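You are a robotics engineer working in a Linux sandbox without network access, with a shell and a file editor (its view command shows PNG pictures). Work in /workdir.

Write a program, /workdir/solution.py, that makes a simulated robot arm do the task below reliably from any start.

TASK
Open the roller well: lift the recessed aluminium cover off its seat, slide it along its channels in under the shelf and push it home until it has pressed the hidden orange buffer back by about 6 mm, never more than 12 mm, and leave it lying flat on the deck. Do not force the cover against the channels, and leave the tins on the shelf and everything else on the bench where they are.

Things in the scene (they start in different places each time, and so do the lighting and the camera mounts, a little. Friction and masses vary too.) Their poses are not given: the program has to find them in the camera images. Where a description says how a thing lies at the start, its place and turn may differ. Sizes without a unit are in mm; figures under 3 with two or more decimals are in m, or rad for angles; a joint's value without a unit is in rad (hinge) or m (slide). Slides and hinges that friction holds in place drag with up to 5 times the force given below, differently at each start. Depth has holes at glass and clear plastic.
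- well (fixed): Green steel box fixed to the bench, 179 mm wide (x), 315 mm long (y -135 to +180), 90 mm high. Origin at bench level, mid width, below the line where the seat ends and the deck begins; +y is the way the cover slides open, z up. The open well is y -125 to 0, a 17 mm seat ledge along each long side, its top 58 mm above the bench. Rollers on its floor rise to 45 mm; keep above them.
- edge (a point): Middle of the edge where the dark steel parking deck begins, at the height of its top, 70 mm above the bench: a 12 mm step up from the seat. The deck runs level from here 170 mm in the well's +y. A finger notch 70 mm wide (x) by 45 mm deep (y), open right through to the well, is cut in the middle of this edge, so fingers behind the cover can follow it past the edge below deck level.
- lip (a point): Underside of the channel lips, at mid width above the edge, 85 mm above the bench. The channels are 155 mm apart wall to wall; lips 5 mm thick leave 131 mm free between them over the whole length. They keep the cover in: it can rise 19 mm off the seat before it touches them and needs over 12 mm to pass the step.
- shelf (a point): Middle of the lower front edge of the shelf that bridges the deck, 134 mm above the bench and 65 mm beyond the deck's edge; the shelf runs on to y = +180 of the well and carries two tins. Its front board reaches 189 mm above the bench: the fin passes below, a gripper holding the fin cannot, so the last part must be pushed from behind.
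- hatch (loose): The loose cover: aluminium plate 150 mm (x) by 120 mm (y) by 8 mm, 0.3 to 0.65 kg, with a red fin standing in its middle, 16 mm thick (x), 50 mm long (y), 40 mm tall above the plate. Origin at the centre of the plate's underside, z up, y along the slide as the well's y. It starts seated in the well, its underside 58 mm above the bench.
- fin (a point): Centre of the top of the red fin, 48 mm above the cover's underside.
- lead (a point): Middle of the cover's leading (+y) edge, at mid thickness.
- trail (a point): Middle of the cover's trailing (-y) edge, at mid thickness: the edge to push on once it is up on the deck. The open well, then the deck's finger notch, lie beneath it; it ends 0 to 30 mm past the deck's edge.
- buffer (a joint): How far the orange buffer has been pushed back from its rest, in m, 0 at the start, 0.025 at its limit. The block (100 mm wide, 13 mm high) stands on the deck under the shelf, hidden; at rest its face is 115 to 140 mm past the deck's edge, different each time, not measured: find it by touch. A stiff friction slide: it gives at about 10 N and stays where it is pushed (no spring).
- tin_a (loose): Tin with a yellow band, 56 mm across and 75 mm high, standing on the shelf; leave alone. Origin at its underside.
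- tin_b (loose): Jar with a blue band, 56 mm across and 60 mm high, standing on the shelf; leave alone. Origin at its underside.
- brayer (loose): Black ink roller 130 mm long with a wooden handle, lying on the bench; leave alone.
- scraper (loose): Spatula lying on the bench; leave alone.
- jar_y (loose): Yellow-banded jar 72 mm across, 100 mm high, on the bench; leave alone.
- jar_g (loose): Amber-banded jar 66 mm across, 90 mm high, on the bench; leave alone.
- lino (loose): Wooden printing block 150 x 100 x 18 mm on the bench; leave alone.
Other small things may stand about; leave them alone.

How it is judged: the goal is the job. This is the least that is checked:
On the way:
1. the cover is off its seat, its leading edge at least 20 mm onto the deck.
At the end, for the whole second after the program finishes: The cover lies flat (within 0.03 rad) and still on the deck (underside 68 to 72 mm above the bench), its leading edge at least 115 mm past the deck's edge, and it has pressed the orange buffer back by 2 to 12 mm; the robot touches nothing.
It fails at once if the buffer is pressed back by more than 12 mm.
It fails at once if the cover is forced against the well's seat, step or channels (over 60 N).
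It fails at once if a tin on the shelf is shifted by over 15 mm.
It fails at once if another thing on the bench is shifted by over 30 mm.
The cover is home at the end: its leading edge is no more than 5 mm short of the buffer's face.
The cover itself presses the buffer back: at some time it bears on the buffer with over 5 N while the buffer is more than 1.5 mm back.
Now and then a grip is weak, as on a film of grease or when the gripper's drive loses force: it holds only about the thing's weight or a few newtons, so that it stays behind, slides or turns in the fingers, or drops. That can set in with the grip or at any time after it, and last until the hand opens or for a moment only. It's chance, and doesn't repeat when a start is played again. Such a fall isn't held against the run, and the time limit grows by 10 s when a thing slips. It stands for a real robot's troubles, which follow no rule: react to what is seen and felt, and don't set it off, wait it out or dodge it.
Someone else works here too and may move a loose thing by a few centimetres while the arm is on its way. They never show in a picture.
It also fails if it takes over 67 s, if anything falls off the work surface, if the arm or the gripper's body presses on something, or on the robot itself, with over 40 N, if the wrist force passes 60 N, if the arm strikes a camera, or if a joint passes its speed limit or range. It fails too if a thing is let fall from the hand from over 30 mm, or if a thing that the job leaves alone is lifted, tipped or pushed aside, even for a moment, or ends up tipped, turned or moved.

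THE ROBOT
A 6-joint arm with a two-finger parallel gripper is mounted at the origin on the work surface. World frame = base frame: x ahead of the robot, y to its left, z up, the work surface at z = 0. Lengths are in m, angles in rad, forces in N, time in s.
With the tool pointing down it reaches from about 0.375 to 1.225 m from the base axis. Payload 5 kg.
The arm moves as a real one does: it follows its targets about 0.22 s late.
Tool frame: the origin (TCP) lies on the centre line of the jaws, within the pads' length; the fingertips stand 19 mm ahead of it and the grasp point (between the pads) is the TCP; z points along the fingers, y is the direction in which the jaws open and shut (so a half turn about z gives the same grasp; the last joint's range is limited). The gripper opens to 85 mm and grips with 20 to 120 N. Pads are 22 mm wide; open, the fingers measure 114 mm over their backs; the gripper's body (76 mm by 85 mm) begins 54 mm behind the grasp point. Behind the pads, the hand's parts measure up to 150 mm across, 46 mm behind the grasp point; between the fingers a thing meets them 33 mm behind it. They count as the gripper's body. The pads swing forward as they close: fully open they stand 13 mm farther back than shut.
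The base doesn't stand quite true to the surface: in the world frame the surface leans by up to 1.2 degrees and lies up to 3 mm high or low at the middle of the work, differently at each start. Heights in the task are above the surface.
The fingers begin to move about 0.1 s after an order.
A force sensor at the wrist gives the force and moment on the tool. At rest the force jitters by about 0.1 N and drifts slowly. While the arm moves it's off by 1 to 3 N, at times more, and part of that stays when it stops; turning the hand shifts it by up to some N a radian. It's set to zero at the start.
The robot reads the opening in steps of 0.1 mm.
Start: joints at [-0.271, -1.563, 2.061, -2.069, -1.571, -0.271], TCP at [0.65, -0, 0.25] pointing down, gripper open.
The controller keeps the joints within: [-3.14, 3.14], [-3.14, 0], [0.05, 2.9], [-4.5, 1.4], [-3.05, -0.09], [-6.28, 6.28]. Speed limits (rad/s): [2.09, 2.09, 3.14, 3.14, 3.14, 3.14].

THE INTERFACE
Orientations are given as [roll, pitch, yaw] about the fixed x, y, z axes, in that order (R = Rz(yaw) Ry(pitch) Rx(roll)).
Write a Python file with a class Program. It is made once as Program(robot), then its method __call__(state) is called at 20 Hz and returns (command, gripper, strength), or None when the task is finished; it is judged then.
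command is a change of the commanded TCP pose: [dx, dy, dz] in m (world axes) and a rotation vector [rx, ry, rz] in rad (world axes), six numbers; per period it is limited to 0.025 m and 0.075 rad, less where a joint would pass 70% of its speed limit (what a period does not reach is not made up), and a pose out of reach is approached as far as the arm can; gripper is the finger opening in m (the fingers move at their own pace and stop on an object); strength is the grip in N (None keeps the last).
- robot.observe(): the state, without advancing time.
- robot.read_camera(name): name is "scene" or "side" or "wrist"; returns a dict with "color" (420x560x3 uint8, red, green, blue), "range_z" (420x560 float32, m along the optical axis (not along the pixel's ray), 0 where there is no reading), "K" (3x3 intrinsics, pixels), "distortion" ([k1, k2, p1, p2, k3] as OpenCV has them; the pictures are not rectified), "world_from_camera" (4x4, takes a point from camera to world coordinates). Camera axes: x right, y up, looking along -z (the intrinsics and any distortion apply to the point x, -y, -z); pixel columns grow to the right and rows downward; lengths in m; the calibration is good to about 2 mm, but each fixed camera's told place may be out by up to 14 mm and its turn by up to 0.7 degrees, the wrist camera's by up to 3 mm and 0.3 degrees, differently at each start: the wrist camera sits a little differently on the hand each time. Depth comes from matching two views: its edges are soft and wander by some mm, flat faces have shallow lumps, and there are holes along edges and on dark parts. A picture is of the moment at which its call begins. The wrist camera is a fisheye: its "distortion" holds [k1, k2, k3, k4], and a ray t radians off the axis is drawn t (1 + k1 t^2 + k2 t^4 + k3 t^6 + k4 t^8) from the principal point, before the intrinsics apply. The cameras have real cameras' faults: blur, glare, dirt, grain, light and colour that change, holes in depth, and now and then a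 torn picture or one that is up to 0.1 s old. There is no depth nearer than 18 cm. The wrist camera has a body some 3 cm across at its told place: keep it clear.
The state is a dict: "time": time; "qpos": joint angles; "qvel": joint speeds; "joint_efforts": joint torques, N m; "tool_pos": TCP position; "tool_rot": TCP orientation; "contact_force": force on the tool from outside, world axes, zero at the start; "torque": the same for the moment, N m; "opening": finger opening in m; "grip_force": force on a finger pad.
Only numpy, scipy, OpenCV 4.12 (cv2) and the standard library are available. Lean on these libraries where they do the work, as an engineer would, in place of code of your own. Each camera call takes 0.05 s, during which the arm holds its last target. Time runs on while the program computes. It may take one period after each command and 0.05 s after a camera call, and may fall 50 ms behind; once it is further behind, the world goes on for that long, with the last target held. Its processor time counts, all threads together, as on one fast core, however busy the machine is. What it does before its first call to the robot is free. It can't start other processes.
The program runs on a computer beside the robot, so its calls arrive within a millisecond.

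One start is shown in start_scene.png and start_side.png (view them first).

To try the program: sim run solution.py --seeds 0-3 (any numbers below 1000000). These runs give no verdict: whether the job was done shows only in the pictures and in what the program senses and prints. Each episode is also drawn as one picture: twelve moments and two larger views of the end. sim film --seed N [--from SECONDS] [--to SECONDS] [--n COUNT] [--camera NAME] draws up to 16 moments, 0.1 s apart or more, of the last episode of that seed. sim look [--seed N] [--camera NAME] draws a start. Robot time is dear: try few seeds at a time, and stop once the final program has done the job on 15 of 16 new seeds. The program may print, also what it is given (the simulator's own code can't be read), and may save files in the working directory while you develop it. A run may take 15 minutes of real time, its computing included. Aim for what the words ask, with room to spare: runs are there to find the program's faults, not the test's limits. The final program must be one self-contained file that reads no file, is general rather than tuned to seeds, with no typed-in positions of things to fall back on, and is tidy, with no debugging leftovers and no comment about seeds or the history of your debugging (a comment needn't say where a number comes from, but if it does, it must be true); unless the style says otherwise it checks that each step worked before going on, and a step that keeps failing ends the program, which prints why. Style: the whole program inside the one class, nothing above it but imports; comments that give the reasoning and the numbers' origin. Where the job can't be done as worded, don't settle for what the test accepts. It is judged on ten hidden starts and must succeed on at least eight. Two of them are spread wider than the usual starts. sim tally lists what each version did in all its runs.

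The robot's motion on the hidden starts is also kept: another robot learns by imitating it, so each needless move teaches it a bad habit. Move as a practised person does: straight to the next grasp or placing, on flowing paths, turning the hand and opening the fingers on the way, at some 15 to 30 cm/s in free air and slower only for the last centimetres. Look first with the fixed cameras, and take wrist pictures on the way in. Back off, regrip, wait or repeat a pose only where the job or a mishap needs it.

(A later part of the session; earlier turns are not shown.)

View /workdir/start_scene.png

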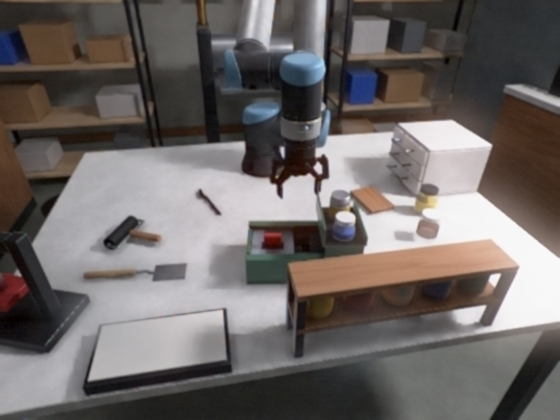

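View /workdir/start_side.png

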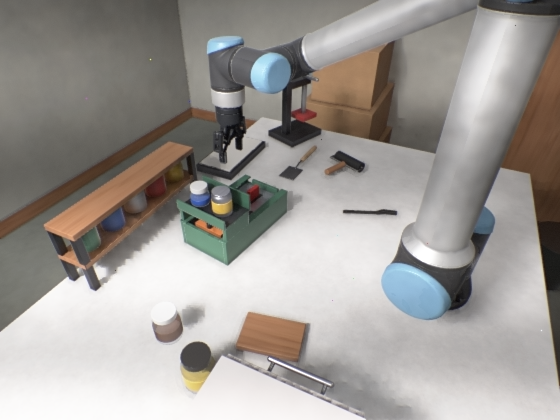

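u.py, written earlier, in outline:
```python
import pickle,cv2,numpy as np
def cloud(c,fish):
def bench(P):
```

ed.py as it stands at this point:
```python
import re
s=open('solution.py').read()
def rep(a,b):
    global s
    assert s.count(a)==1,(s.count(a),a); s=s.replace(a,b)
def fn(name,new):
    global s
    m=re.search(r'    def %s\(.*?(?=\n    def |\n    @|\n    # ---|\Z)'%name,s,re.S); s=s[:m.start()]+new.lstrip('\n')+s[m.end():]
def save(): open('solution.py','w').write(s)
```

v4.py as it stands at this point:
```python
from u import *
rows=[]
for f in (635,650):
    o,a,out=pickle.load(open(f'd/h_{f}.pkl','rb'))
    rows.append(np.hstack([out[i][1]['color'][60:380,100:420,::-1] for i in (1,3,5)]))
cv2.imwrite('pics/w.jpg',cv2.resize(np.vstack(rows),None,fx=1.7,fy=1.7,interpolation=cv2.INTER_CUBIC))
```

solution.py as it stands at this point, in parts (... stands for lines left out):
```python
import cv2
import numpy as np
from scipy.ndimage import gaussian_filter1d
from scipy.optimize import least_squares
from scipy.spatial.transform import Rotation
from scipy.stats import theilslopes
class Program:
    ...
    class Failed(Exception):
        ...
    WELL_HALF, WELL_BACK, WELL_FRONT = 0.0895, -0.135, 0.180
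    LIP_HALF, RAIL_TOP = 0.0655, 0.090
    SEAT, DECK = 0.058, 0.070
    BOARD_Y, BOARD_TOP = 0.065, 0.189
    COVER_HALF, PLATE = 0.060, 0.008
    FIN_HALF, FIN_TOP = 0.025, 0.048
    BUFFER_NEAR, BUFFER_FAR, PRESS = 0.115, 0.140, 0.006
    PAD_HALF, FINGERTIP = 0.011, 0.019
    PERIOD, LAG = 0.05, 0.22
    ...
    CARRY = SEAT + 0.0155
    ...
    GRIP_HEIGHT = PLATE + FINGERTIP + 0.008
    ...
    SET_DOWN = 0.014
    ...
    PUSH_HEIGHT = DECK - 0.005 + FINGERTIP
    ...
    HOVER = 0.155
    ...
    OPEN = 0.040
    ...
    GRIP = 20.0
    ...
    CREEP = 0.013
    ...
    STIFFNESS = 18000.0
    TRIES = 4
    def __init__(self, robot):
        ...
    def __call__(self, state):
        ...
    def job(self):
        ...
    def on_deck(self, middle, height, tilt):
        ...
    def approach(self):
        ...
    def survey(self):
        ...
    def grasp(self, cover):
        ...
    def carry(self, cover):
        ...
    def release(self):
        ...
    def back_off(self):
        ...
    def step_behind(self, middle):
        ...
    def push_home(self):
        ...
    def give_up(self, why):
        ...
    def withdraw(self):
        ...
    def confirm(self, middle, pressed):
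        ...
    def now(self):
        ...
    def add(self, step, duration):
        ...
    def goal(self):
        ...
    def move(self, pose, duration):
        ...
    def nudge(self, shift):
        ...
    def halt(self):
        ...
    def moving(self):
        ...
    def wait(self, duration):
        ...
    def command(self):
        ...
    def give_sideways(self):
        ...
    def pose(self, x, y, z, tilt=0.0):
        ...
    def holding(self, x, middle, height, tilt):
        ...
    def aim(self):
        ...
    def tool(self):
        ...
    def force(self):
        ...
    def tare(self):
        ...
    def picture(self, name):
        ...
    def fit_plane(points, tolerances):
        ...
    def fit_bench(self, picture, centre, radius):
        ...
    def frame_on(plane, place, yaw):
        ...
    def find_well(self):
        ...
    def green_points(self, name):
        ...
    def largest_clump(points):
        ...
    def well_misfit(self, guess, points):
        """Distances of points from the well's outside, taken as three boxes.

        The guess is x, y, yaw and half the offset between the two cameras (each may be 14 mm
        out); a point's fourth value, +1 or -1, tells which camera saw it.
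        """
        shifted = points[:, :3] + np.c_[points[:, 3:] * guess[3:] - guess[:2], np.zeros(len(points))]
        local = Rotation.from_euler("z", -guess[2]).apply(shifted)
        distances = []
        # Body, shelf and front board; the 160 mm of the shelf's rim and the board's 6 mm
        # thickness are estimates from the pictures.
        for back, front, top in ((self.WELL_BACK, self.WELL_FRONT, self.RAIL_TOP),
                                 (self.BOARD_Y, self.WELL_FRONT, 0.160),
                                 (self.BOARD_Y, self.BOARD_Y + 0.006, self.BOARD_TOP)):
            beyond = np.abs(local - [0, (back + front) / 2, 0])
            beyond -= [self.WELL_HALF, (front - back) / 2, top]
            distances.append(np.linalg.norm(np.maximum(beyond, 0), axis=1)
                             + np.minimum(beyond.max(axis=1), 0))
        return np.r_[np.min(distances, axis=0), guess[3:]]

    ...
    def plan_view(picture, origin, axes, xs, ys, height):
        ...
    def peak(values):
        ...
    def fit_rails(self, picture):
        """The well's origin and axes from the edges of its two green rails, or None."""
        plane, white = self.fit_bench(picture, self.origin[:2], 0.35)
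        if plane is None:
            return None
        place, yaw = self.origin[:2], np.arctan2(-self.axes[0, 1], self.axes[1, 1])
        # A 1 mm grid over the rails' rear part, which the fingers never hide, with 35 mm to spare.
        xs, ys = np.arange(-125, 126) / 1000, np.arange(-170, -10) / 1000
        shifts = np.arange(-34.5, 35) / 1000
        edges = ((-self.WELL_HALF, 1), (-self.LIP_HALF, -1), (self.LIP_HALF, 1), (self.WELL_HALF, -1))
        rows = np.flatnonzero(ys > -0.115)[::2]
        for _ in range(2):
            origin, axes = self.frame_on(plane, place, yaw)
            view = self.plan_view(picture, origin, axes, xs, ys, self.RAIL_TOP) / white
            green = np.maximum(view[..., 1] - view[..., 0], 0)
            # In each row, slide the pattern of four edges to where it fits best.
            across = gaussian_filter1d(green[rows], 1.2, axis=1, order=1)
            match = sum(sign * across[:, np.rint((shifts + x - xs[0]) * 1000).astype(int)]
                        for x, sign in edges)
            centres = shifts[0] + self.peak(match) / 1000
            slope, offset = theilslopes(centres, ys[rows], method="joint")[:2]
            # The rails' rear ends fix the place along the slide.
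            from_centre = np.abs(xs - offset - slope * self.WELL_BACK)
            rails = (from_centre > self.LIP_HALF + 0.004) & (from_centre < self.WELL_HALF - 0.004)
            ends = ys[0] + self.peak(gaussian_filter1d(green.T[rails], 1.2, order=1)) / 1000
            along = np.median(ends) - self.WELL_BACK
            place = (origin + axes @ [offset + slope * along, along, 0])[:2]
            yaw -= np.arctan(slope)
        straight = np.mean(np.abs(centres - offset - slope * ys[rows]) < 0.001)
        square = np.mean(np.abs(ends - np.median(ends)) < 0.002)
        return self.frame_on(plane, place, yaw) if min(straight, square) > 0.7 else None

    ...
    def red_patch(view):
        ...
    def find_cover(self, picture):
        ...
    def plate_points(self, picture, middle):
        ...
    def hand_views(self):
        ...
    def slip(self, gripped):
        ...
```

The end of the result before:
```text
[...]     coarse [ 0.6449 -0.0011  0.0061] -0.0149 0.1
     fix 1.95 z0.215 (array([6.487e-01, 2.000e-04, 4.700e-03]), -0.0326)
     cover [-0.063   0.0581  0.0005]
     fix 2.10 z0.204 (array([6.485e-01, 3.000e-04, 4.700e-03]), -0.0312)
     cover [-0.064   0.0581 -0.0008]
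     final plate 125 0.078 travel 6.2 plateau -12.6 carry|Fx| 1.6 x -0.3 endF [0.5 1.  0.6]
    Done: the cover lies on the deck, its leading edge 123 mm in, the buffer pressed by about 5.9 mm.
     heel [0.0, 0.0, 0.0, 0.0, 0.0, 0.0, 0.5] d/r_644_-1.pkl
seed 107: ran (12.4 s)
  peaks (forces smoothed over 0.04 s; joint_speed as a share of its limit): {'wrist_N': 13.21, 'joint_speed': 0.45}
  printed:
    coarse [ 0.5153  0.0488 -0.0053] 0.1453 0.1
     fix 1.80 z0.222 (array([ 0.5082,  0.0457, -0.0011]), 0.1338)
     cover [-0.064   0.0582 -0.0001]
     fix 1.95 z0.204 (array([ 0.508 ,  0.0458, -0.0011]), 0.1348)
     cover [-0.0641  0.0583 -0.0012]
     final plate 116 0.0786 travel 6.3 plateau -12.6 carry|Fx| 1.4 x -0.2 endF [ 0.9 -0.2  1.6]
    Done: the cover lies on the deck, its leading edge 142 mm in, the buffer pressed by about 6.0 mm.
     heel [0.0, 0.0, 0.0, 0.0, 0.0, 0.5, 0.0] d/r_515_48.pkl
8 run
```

```bash
cd /workdir; sed -n 1,275p solution.py; awk 'length>100{print FILENAME":"NR": long"}' solution.py; cat > v9.py <<'E'
from u import *
import glob
ims=[]
for f in sorted(glob.glob('d/r_*')):
    L,P,o,A=pickle.load(open(f,'rb')); S=[p[3] for p in P if p[2]=='side']; r=[]
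    for c in (S[0],S[-1]):
        T=c['world_from_camera'];q=(o+A@[0,.15,.08]-T[:3,3])@T[:3,:3]*[1,-1,-1];u,v=(c['K']@(q/q[2]))[:2].astype(int)
        r.append(cv2.resize(c['color'][v-20:v+20,u-32:u+32,::-1],None,fx=5,fy=5,interpolation=cv2.INTER_CUBIC))
    ims.append(np.vstack(r))
cv2.imwrite('pics/w.jpg',np.vstack([np.hstack(ims[:4]),np.hstack(ims[4:])]))
E
python3 v9.py
```

View /workdir/pics/w.jpg

```text
import cv2
import numpy as np
from scipy.ndimage import gaussian_filter1d
from scipy.optimize import least_squares
from scipy.spatial.transform import Rotation
from scipy.stats import theilslopes


class Program:
    """Open the roller well.

    The fixed cameras place the well roughly, wrist pictures on the way down place it exactly.
    The hand lifts the cover by its fin, carries it until its middle is over the deck, steps
    behind it and pushes it home by touch.

    Places are in the well's frame (x across, y along the slide, z above the bench) unless
    called world. Units are m, rad, N and s.
    """

    class Failed(Exception):
        """A step did not work and cannot be put right."""

    # Sizes from the task description.
    WELL_HALF, WELL_BACK, WELL_FRONT = 0.0895, -0.135, 0.180
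    LIP_HALF, RAIL_TOP = 0.0655, 0.090
    SEAT, DECK = 0.058, 0.070
    BOARD_Y, BOARD_TOP = 0.065, 0.189
    COVER_HALF, PLATE = 0.060, 0.008
    FIN_HALF, FIN_TOP = 0.025, 0.048
    BUFFER_NEAR, BUFFER_FAR, PRESS = 0.115, 0.140, 0.006
    PAD_HALF, FINGERTIP = 0.011, 0.019
    PERIOD, LAG = 0.05, 0.22

    # Underside while carried: midway between the step (12 mm up) and the lips (19 mm up).
    CARRY = SEAT + 0.0155
    # TCP above the cover's underside: the fingertips stay 8 mm clear of the plate.
    GRIP_HEIGHT = PLATE + FINGERTIP + 0.008
    # The cover lies flat once its middle is past y = 0; the gripper's body (38 mm half width)
    # meets the shelf's board at y = 27 mm. Set down midway.
    SET_DOWN = 0.014
    # Fingertips 5 mm below deck level, in the notch, so that they span the plate's whole edge.
    PUSH_HEIGHT = DECK - 0.005 + FINGERTIP
    # Fingertips well above the fin, and the plate outside the wrist camera's blind 18 cm.
    HOVER = 0.155
    # 12 mm of room on each side of the 16 mm fin.
    OPEN = 0.040
    # Ample for a cover of 6.4 N at most, and light, so that a snagged fin gives in the pads.
    GRIP = 20.0
    # Speed while feeling for the buffer: the target then runs only about 3 mm ahead of the arm.
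    CREEP = 0.013
    # In N/m; measured: under 13 N the arm stays 0.7 mm short of its target.
    STIFFNESS = 18000.0
    TRIES = 4

    def __init__(self, robot):
        self.robot = robot
        self.state = robot.observe()
        # A pose is the world position plus roll, pitch and yaw counted from "pointing down",
        # which keeps the angles far from their wrap-around.
        self.down = Rotation.from_euler("x", np.pi)
        turn = Rotation.from_euler("xyz", self.state["tool_rot"]) * self.down.inv()
        self.start = np.r_[self.state["tool_pos"], turn.as_euler("xyz")]
        self.sent_pos, self.sent_turn = self.start[:3].copy(), turn
        self.strokes = []
        self.opening = self.state["opening"]
        self.origin, self.axes = None, None
        self.forces, self.no_force = [], np.zeros(3)
        self.rays = {}
        self.steps = self.job()

    def __call__(self, state):
        self.state = state
        self.forces.append(state["contact_force"])
        try:
            next(self.steps)
        except StopIteration:
            return None
        except self.Failed as why:
            print("Stopped:", why)
            return None
        return self.command(), self.opening, self.GRIP

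    # ------------------------------------------------------------------ the job
    # Each step is a generator that yields once per control period.

    def job(self):
        self.find_well()
        yield from self.approach()
        for _ in range(self.TRIES):
            cover = yield from self.survey()
            self.tare()
            middle, trouble = cover[0], None
            if not self.on_deck(*cover):
                trouble = (yield from self.grasp(cover)) or (yield from self.carry(cover))
                yield from self.release()
                middle = self.SET_DOWN
            trouble = trouble or (yield from self.step_behind(middle))
            if not trouble:
                break
            print(f"{trouble}; backing off to look again.")
            yield from self.back_off()
        else:
            raise self.Failed(f"the cover is not ready to be pushed after {self.TRIES} tries")
        middle, pressed = yield from self.push_home()
        yield from self.withdraw()
        self.confirm(middle, pressed)

    def on_deck(self, middle, height, tilt):
        """Whether a cover lying so is flat on the deck and only needs pushing."""
        return middle > -0.005 and abs(height - self.DECK) < 0.003 and abs(tilt) < 0.03

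    def approach(self):
        """Swing over the fin and start down; the hand is still sinking when this returns."""
        step = self.pose(0, -self.COVER_HALF, self.HOVER) - self.goal()
        travel = max(0.7, np.linalg.norm(step[:2]) / 0.2)
        # A mean of 0.93 rad/s keeps the stroke's peak within the 1.5 rad/s allowed.
        turning = max(travel, abs(step[5]) / 0.93)
        self.add(step * [1, 1, 0, 0, 0, 0], travel)
        self.add(step * [0, 0, 0, 1, 1, 1], turning)
        # The hand may start just over the tins: it keeps its height, and its fingers (which
        # lengthen as they close) open, until it is nearly over the fin.
        yield from self.wait(max(0.8 * travel, turning - 0.6))
        self.opening = self.OPEN
        self.add(step * [0, 0, 1, 0, 0, 0], 1.4)
        yield from self.wait(0.7)

    def survey(self):
        """Place the well exactly with the wrist camera, and return how the cover lies.

        A stale or torn picture misplaces things, so two pictures have to agree.
        """
        earlier = []
        for _ in range(12):
            picture = self.picture("wrist")
            fix = self.fit_rails(picture)
            cover = None
            if fix is not None:
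                self.origin, self.axes = fix
                cover = self.find_cover(picture)
            if cover is not None:
                if any(np.linalg.norm(origin - self.origin) < 0.0015
                       and np.abs(axes - self.axes).max() < 0.008
                       and np.allclose(cover, lying, atol=[0.002, 0.002, 0.02])
                       for origin, axes, lying in earlier):
                    return cover
                earlier.append((*fix, cover))
            yield from self.wait(2 * self.PERIOD)
        raise self.Failed("the wrist camera cannot make out the well's rails and the cover")

    def grasp(self, cover):
        """Close on the fin above the centre of mass. Returns what went wrong, if anything.

        Closing on the well's centre line centres and squares the cover in its channels.
        """
        middle, height, tilt = cover
        self.move(self.holding(0, middle, height, tilt), 0.9)
        while self.moving():
            if self.force()[2] > 12:
                self.halt()
                return "The fingers met something on the way down"
            # The fingers are slow to start: order them shut as they come alongside the fin.
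            if self.tool()[2] < height + self.GRIP_HEIGHT + 0.006:
                break
            yield
        self.opening = 0.0
        for _ in range(40):
            before = self.state["opening"]
            yield
            self.give_sideways()
            if self.state["grip_force"] > 1 and abs(self.state["opening"] - before) < 0.0002:
                break
        if not 0.012 < self.state["opening"] < 0.020:
            return "The fingers did not close on the 16 mm fin"

    def carry(self, cover):
        """Lift, slide over the step and set down. Returns what went wrong, if anything."""
        gripped = self.hand_views()
        # The leading edge starts within 5 mm of the step. It crosses at a creep, as a cover
        # that has sagged would strike there and the arm takes 0.22 s to stop.
        over = max(cover[0], 0.003 - self.COVER_HALF)
        # Each leg: the cover's y and height, its duration, and when the next one joins in.
        legs = [(cover[0], self.CARRY, 0.45, 0.40),
                (over, self.CARRY, 0.50, 0.35 if over > cover[0] else 0.0),
                (self.SET_DOWN, self.CARRY, 0.80, 0.55),
                (self.SET_DOWN, self.DECK + 0.0005, 0.35, 0.45)]
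        looked = self.now()
        for middle, height, duration, until_next in legs:
            self.move(self.holding(self.aim()[0], middle, height, 0), duration)
            for _ in self.wait(until_next):
                self.give_sideways()
                # Held back by the step, or held down by the lips well beyond its own 6.4 N.
                if self.force()[1] < -10 or self.force()[2] < -16:
                    self.halt()
                    return "The cover caught on the well"
                if self.now() - looked > 0.175:
                    # One picture may be torn; a second one has to bear a slip out. The limit
                    # is under the 3.5 mm by which the cover clears the step.
                    if all(self.slip(gripped) > 0.0022 for _ in range(2)):
                        self.halt()
                        return "The fin slipped in the fingers"
                    looked = self.now()
                yield

    def release(self):
        self.opening = self.OPEN
        for _ in range(30):
            yield
            if self.state["opening"] > 0.022:
                return
        raise self.Failed("the fingers do not open")

    def back_off(self):
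        """After a mishap, rise with open fingers until the plate shows in depth again."""
        self.opening = self.OPEN
        self.move(self.pose(0, min(self.tool()[1], 0), self.HOVER + 0.02), 0.6)
        yield from self.wait(0.6)

    def step_behind(self, middle):
        """Draw off the fin and dip, shut, behind the cover. Returns what went wrong, if anything."""
        x, _, z = self.aim()
        behind = middle - self.COVER_HALF - self.PAD_HALF - 0.010
        self.move(self.pose(x, behind, min(z, self.DECK + self.GRIP_HEIGHT)), 0.7)
        yield from self.wait(0.55)
        self.opening = 0.0
        self.move(self.pose(x, behind, self.PUSH_HEIGHT), 0.5)
        for _ in self.wait(0.55):
            yield
            if np.linalg.norm(self.force()) > 15:
                self.halt()
                return "The fingers met something behind the cover"

    def push_home(self):
        """Push until the buffer is felt, then 6 mm more. Returns (cover's y, travel felt)."""
        self.tare()
        to_lead = 2 * self.COVER_HALF + self.PAD_HALF
        # Briskly to 8 mm short of the nearest place that the buffer can be.
        near = self.BUFFER_NEAR - to_lead - 0.008
        self.move(self.pose(self.aim()[0], near, self.PUSH_HEIGHT), 0.6)
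        yield from self.wait(0.5)

        drag, touch = [-self.force()[1]], None
        for _ in self.wait(8.0):
            y, load = self.tool()[1], -self.force()[1]
            # The wrist may bear 60 N; the stiffest buffer takes 50 N plus the cover's friction.
            if load > 56:
                yield from self.give_up("the cover is jammed")
            # The buffer adds 10 N or more to the cover's own drag. A load that goes away
            # again was only a snag.
            extra = load - np.median(drag)
            if extra < 2.5:
                touch = None
            elif extra > 5 and touch is None and y > near - 0.004:
                touch = y
            if touch is None:
                drag.append(load)
                if y + to_lead > self.BUFFER_FAR + 0.007:
                    yield from self.give_up("no buffer was felt where it should be")
                ahead = np.inf
            elif y - touch > self.PRESS - 0.0002:
                return y + to_lead - self.COVER_HALF, y - touch
            else:
                # Aim half a millimetre beyond, or the arm would only ever draw near the mark.
                ahead = touch + self.PRESS + 0.0005 + load / self.STIFFNESS - self.aim()[1]
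            self.nudge([0, np.clip(ahead, 0, self.CREEP * self.PERIOD), 0])
            yield
        yield from self.give_up("the buffer does not give")

    def give_up(self, why):
        self.halt()
        yield from self.withdraw()
        raise self.Failed(why)

    def withdraw(self):
        """Come away from the trailing edge before rising, so that the pads do not lift it."""
        x, y, z = self.aim()
solution.py:219: long
solution.py:481: long
solution.py:524: long
```

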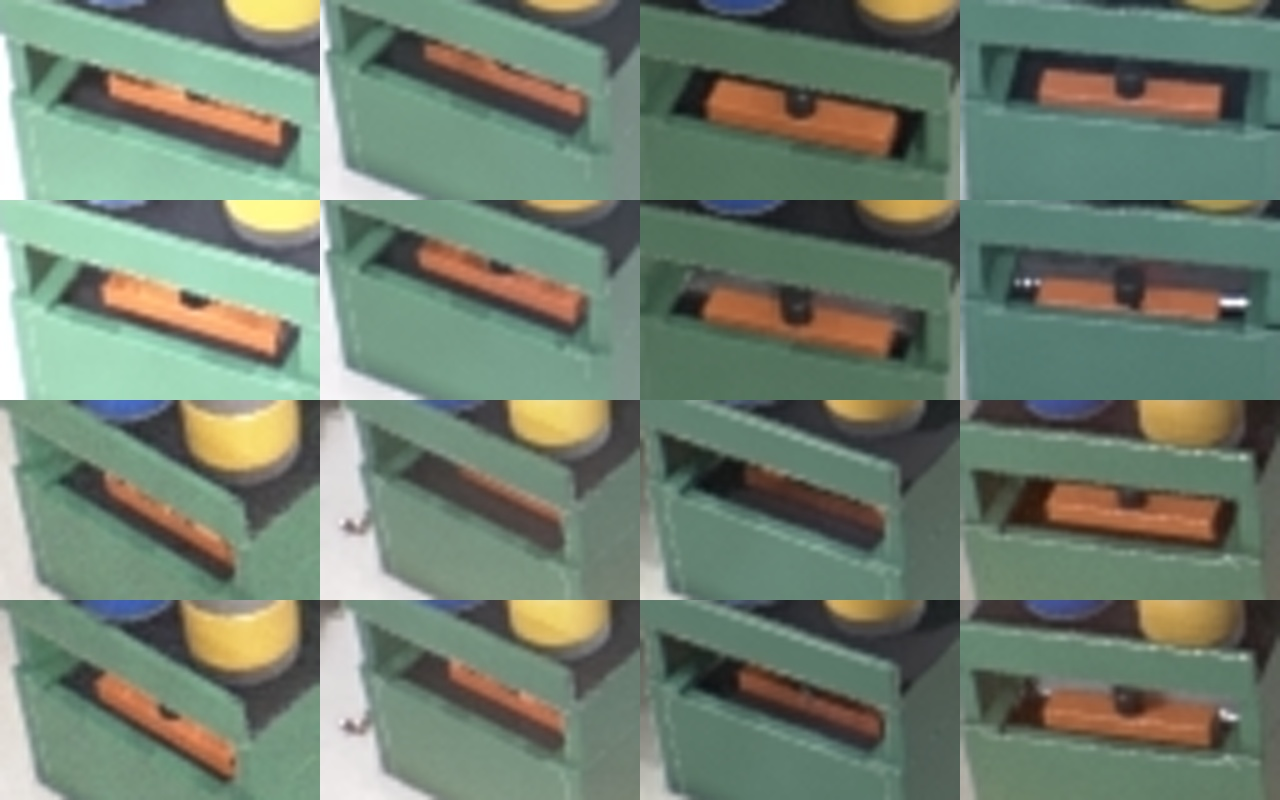

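```bash
cd /workdir; cat > e4.py <<'E'
from ed import *
rep('''            if self.state["grip_force"] > 1 and abs(self.state["opening"] - before) < 0.0002:''','''            # Closed: the fingers have moved and then come to rest, or bear the full grip.
            at_rest = before < self.OPEN - 0.005 and abs(self.state["opening"] - before) < 0.0002
            if at_rest:''')
rep(''', or bear the full grip.
            at_rest = before < self.OPEN - 0.005 and abs(self.state["opening"] - before) < 0.0002
            if at_rest:''','''.
            if before < self.OPEN - 0.005 and abs(self.state["opening"] - before) < 0.0002:''')
rep('Draw off the fin and dip, shut, behind the cover.','Draw off the fin and dip behind the cover.')
rep('''        shifted = points[:, :3] + np.c_[points[:, 3:] * guess[3:] - guess[:2], np.zeros(len(points))]''','''        shifted = np.c_[points[:, :2] + points[:, 3:] * guess[3:] - guess[:2], points[:, 2]]''')
rep('''(-self.LIP_HALF, -1), (self.LIP_HALF''','''(-self.LIP_HALF, -1),
                 (self.LIP_HALF''')
save()
E
python3 e4.py; rm d/r_*; cat solution.py wrap.txt inj.txt > devi.py; sim run devi.py --seeds 0,1
```

```text
seed 0: ran (19.2 s)
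  peaks (forces smoothed over 0.04 s; joint_speed as a share of its limit): {'wrist_N': 13.58, 'joint_speed': 0.43}
  printed:
    coarse [0.4815 0.0418 0.004 ] 0.0821 0.1
     fix 1.85 z0.217 (array([0.4856, 0.0419, 0.0057]), 0.0813)
     cover [-0.0641  0.0582 -0.0013]
     fix 2.00 z0.202 (array([0.4856, 0.0419, 0.0056]), 0.0808)
     cover [-0.0641  0.0582 -0.0012]
    The cover caught on the well; backing off to look again.
     fix 5.15 z0.160 (array([0.4852, 0.0418, 0.0057]), 0.0804)
     cover [-0.062   0.0582  0.0004]
     fix 5.30 z0.171 (array([0.4853, 0.042 , 0.0057]), 0.0811)
     cover [-0.0609  0.0582  0.0011]
    The fin slipped in the fingers; backing off to look again.
     fix 8.85 z0.161 (array([0.4849, 0.042 , 0.0057]), 0.0827)
     cover [-0.0411  0.0653  0.1197]
     fix 9.00 z0.171 (array([0.4851, 0.0419, 0.0057]), 0.0819)
     cover [-0.0411  0.0653  0.1205]
     final plate 142 0.0782 travel 6.3 plateau -12.6 carry|Fx| 2.2 x -0.2 endF [-0.9  0.6  0.7]
    Done: the cover lies on the deck, its leading edge 144 mm in, the buffer pressed by about 5.8 mm.
     heel [0.0, 0.0, 0.0, 0.0, 0.5, 0.5, 0.5, 11.5, 12.0, 0.0, 0.0, 0.0, 0.5, 0.0] d/r_481_41.pkl
seed 1: ran (18.35 s)
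  peaks (forces smoothed over 0.04 s; joint_speed as a share of its limit): {'wrist_N': 40.79, 'joint_speed': 0.45}
  printed:
    coarse [ 0.5044  0.0244 -0.0081] 0.0132 0.1
     fix 1.90 z0.225 (array([0.5066, 0.028 , 0.003 ]), 0.001)
     cover [-0.064   0.0579  0.0002]
     fix 2.05 z0.198 (array([0.5066, 0.028 , 0.0029]), 0.0025)
     cover [-0.064   0.0579  0.0002]
    The fin slipped in the fingers; backing off to look again.
     fix 5.80 z0.161 (array([0.506 , 0.0285, 0.0028]), 0.0066)
     cover [-0.0227  0.0666  0.1475]
     fix 5.95 z0.172 (array([0.5061, 0.0286, 0.0028]), 0.0048)
     cover [-0.0217  0.0667  0.1482]
    The fin slipped in the fingers; backing off to look again.
     fix 9.50 z0.161 (array([0.506 , 0.0284, 0.0027]), 0.0058)
     cover [-0.002   0.0697  0.1208]
     fix 9.65 z0.171 (array([0.5061, 0.0284, 0.0028]), 0.0053)
     cover [-0.002   0.0696  0.1209]
     final plate 146 0.0778 travel 6.3 plateau -12.9 carry|Fx| 5.6 x -0.7 endF [ 0.6  0.2 -0.2]
    Done: the cover lies on the deck, its leading edge 124 mm in, the buffer pressed by about 6.0 mm.
     heel [0.0, 0.0, 0.0, 0.0, 0.0, inf, inf, 0.0, 0.0, 0.0, 0.0, 12.0, 12.0, 0.0, 0.0, 0.0, 0.0, 0.0] d/r_504_24.pkl
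seed 0 drawn, picture: /workdir/pics/film_30_0.png
seed 1 drawn, picture: /workdir/pics/film_30_1.png
2 run
```

```bash
cd /workdir; sim run solution.py --seeds 2000-2015 > final.log; grep -v -e printed: -e drawn final.log | sed 's/peaks (.*)://'; python3 - <<'E'
import cv2,re,numpy as np
f=re.findall(r'picture: (\S+)',open('final.log').read())
I=[cv2.resize(cv2.imread(x)[675:],(480,180),interpolation=cv2.INTER_AREA) for x in f]
I+=[I[0]*0]*(-len(I)%4)
cv2.imwrite('pics/w.jpg',np.vstack([np.hstack(I[i:i+4]) for i in range(0,len(I),4)]));print(len(f))
E
sim tally | tail -20
```

View /workdir/pics/w.jpg

```text
seed 2000: ran (11.35 s)
   {'wrist_N': 15.13, 'joint_speed': 0.46}
    Done: the cover lies on the deck, its leading edge 126 mm in, the buffer pressed by about 6.0 mm.
seed 2001: ran (11.55 s)
   {'wrist_N': 14.16, 'joint_speed': 0.45}
    Done: the cover lies on the deck, its leading edge 134 mm in, the buffer pressed by about 5.8 mm.
seed 2002: ran (14.65 s)
   {'wrist_N': 14.47, 'joint_speed': 0.46}
    The fin slipped in the fingers; backing off to look again.
    Done: the cover lies on the deck, its leading edge 129 mm in, the buffer pressed by about 5.9 mm.
seed 2003: ran (11.75 s)
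   {'wrist_N': 14.13, 'joint_speed': 0.47}
    Done: the cover lies on the deck, its leading edge 137 mm in, the buffer pressed by about 5.9 mm.
seed 2004: ran (4.9 s)
   {'wrist_N': 1.15, 'joint_speed': 0.38}
    Stopped: the wrist camera cannot make out the well's rails and the cover
seed 2005: ran (12.8 s)
   {'wrist_N': 13.73, 'joint_speed': 0.34}
    Done: the cover lies on the deck, its leading edge 147 mm in, the buffer pressed by about 6.1 mm.
seed 2006: ran (12.0 s)
   {'wrist_N': 14.65, 'joint_speed': 0.44}
    Done: the cover lies on the deck, its leading edge 139 mm in, the buffer pressed by about 6.0 mm.
seed 2007: ran (11.15 s)
   {'wrist_N': 13.25, 'joint_speed': 0.43}
    Done: the cover lies on the deck, its leading edge 126 mm in, the buffer pressed by about 6.0 mm.
seed 2008: ran (12.15 s)
   {'wrist_N': 14.42, 'joint_speed': 0.45}
    Done: the cover lies on the deck, its leading edge 134 mm in, the buffer pressed by about 6.0 mm.
seed 2009: ran (11.85 s)
   {'wrist_N': 13.34, 'joint_speed': 0.44}
    Done: the cover lies on the deck, its leading edge 130 mm in, the buffer pressed by about 6.0 mm.
seed 2010: ran (12.15 s)
   {'wrist_N': 14.12, 'joint_speed': 0.43}
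    Done: the cover lies on the deck, its leading edge 136 mm in, the buffer pressed by about 5.9 mm.
seed 2011: ran (15.0 s)
   {'wrist_N': 13.34, 'joint_speed': 0.45}
    The fin slipped in the fingers; backing off to look again.
    Done: the cover lies on the deck, its leading edge 135 mm in, the buffer pressed by about 5.8 mm.
seed 2012: ran (12.2 s)
   {'wrist_N': 13.24, 'joint_speed': 0.34}
    Done: the cover lies on the deck, its leading edge 137 mm in, the buffer pressed by about 6.1 mm.
seed 2013: ran (11.3 s)
   {'wrist_N': 14.23, 'joint_speed': 0.44}
    Done: the cover lies on the deck, its leading edge 127 mm in, the buffer pressed by about 6.1 mm.
seed 2014: ran (11.65 s)
   {'wrist_N': 13.77, 'joint_speed': 0.29}
    Done: the cover lies on the deck, its leading edge 133 mm in, the buffer pressed by about 5.9 mm.
seed 2015: ran (12.2 s)
   {'wrist_N': 14.43, 'joint_speed': 0.45}
    Done: the cover lies on the deck, its leading edge 144 mm in, the buffer pressed by about 5.9 mm.
16 run
16
version 1, probe.py: 8 runs, on seeds 0-7; peak wrist force 0 N, highest fall 0 mm, largest shift of a thing to be left alone 0 mm
version 2, probe2.py: 3 runs, on seeds 3-5; peak wrist force 1 N, highest fall 0 mm, largest shift of a thing to be left alone 0 mm
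version 3, dev.py: 3 runs, on seeds 0-2; peak wrist force 25 N, highest fall 5 mm, largest shift of a thing to be left alone 0 mm
version 4, dev.py: 3 runs, on seeds 0-2; peak wrist force 25 N, highest fall 4 mm, largest shift of a thing to be left alone 0 mm
version 5, devi.py: 3 runs, on seeds 0-1,3; peak wrist force 48 N, highest fall 2 mm, largest shift of a thing to be left alone 0 mm
version 6, dev.py: 8 runs, on seeds 100-107; peak wrist force 16 N, highest fall 0 mm, largest shift of a thing to be left alone 0 mm
version 7, devi.py: 2 runs, on seeds 0-1; peak wrist force 41 N, highest fall 3 mm, largest shift of a thing to be left alone 0 mm
version 8, solution.py as it stands: 16 runs, on seeds 2000-2015; peak wrist force 15 N, highest fall 0 mm, largest shift of a thing to be left alone 0 mm
```

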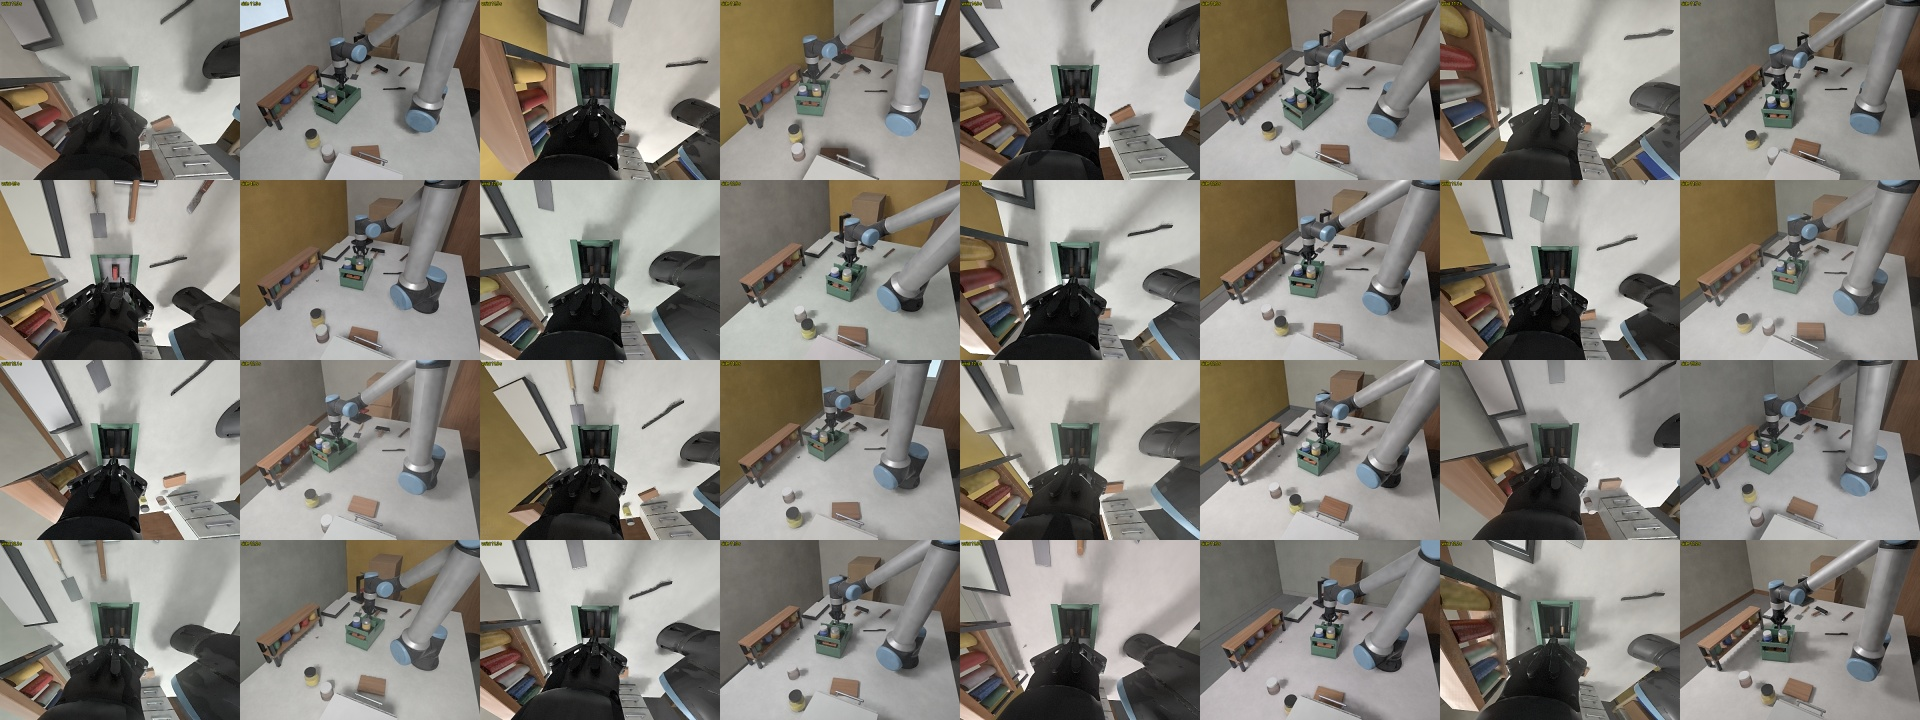

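```bash
cd /workdir; python3 - <<'E'
import cv2,glob,numpy as np
from solution import Program
im=cv2.imread(glob.glob('pics/film_*_2004.png')[0])[840:990,210:370]
m=Program.red_patch(im[:,:,::-1].astype(float)); print(None if m is None else m.sum())
v=im.astype(float); r=im.copy(); r[v[...,2]>1.5*v[...,:2].max(2)+8]=(0,255,255)
cv2.imwrite('pics/w.jpg',cv2.resize(np.hstack([im,r]),None,fx=4,fy=4,interpolation=cv2.INTER_CUBIC))
E
rm -rf d e?.py ed.py v*.py u.py lg.py probe* dev* wrap.txt inj.txt __pycache__; ls
```

View /workdir/pics/w.jpg

```text
343
final.log
pics
solution.py
start_scene.png
start_side.png
```

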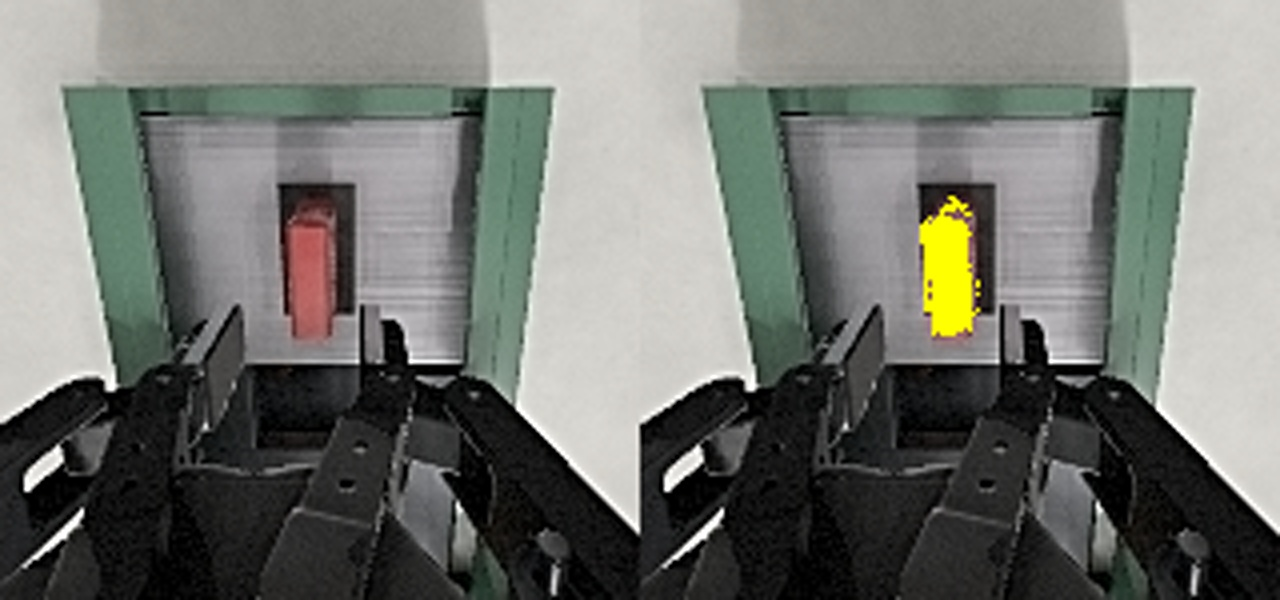

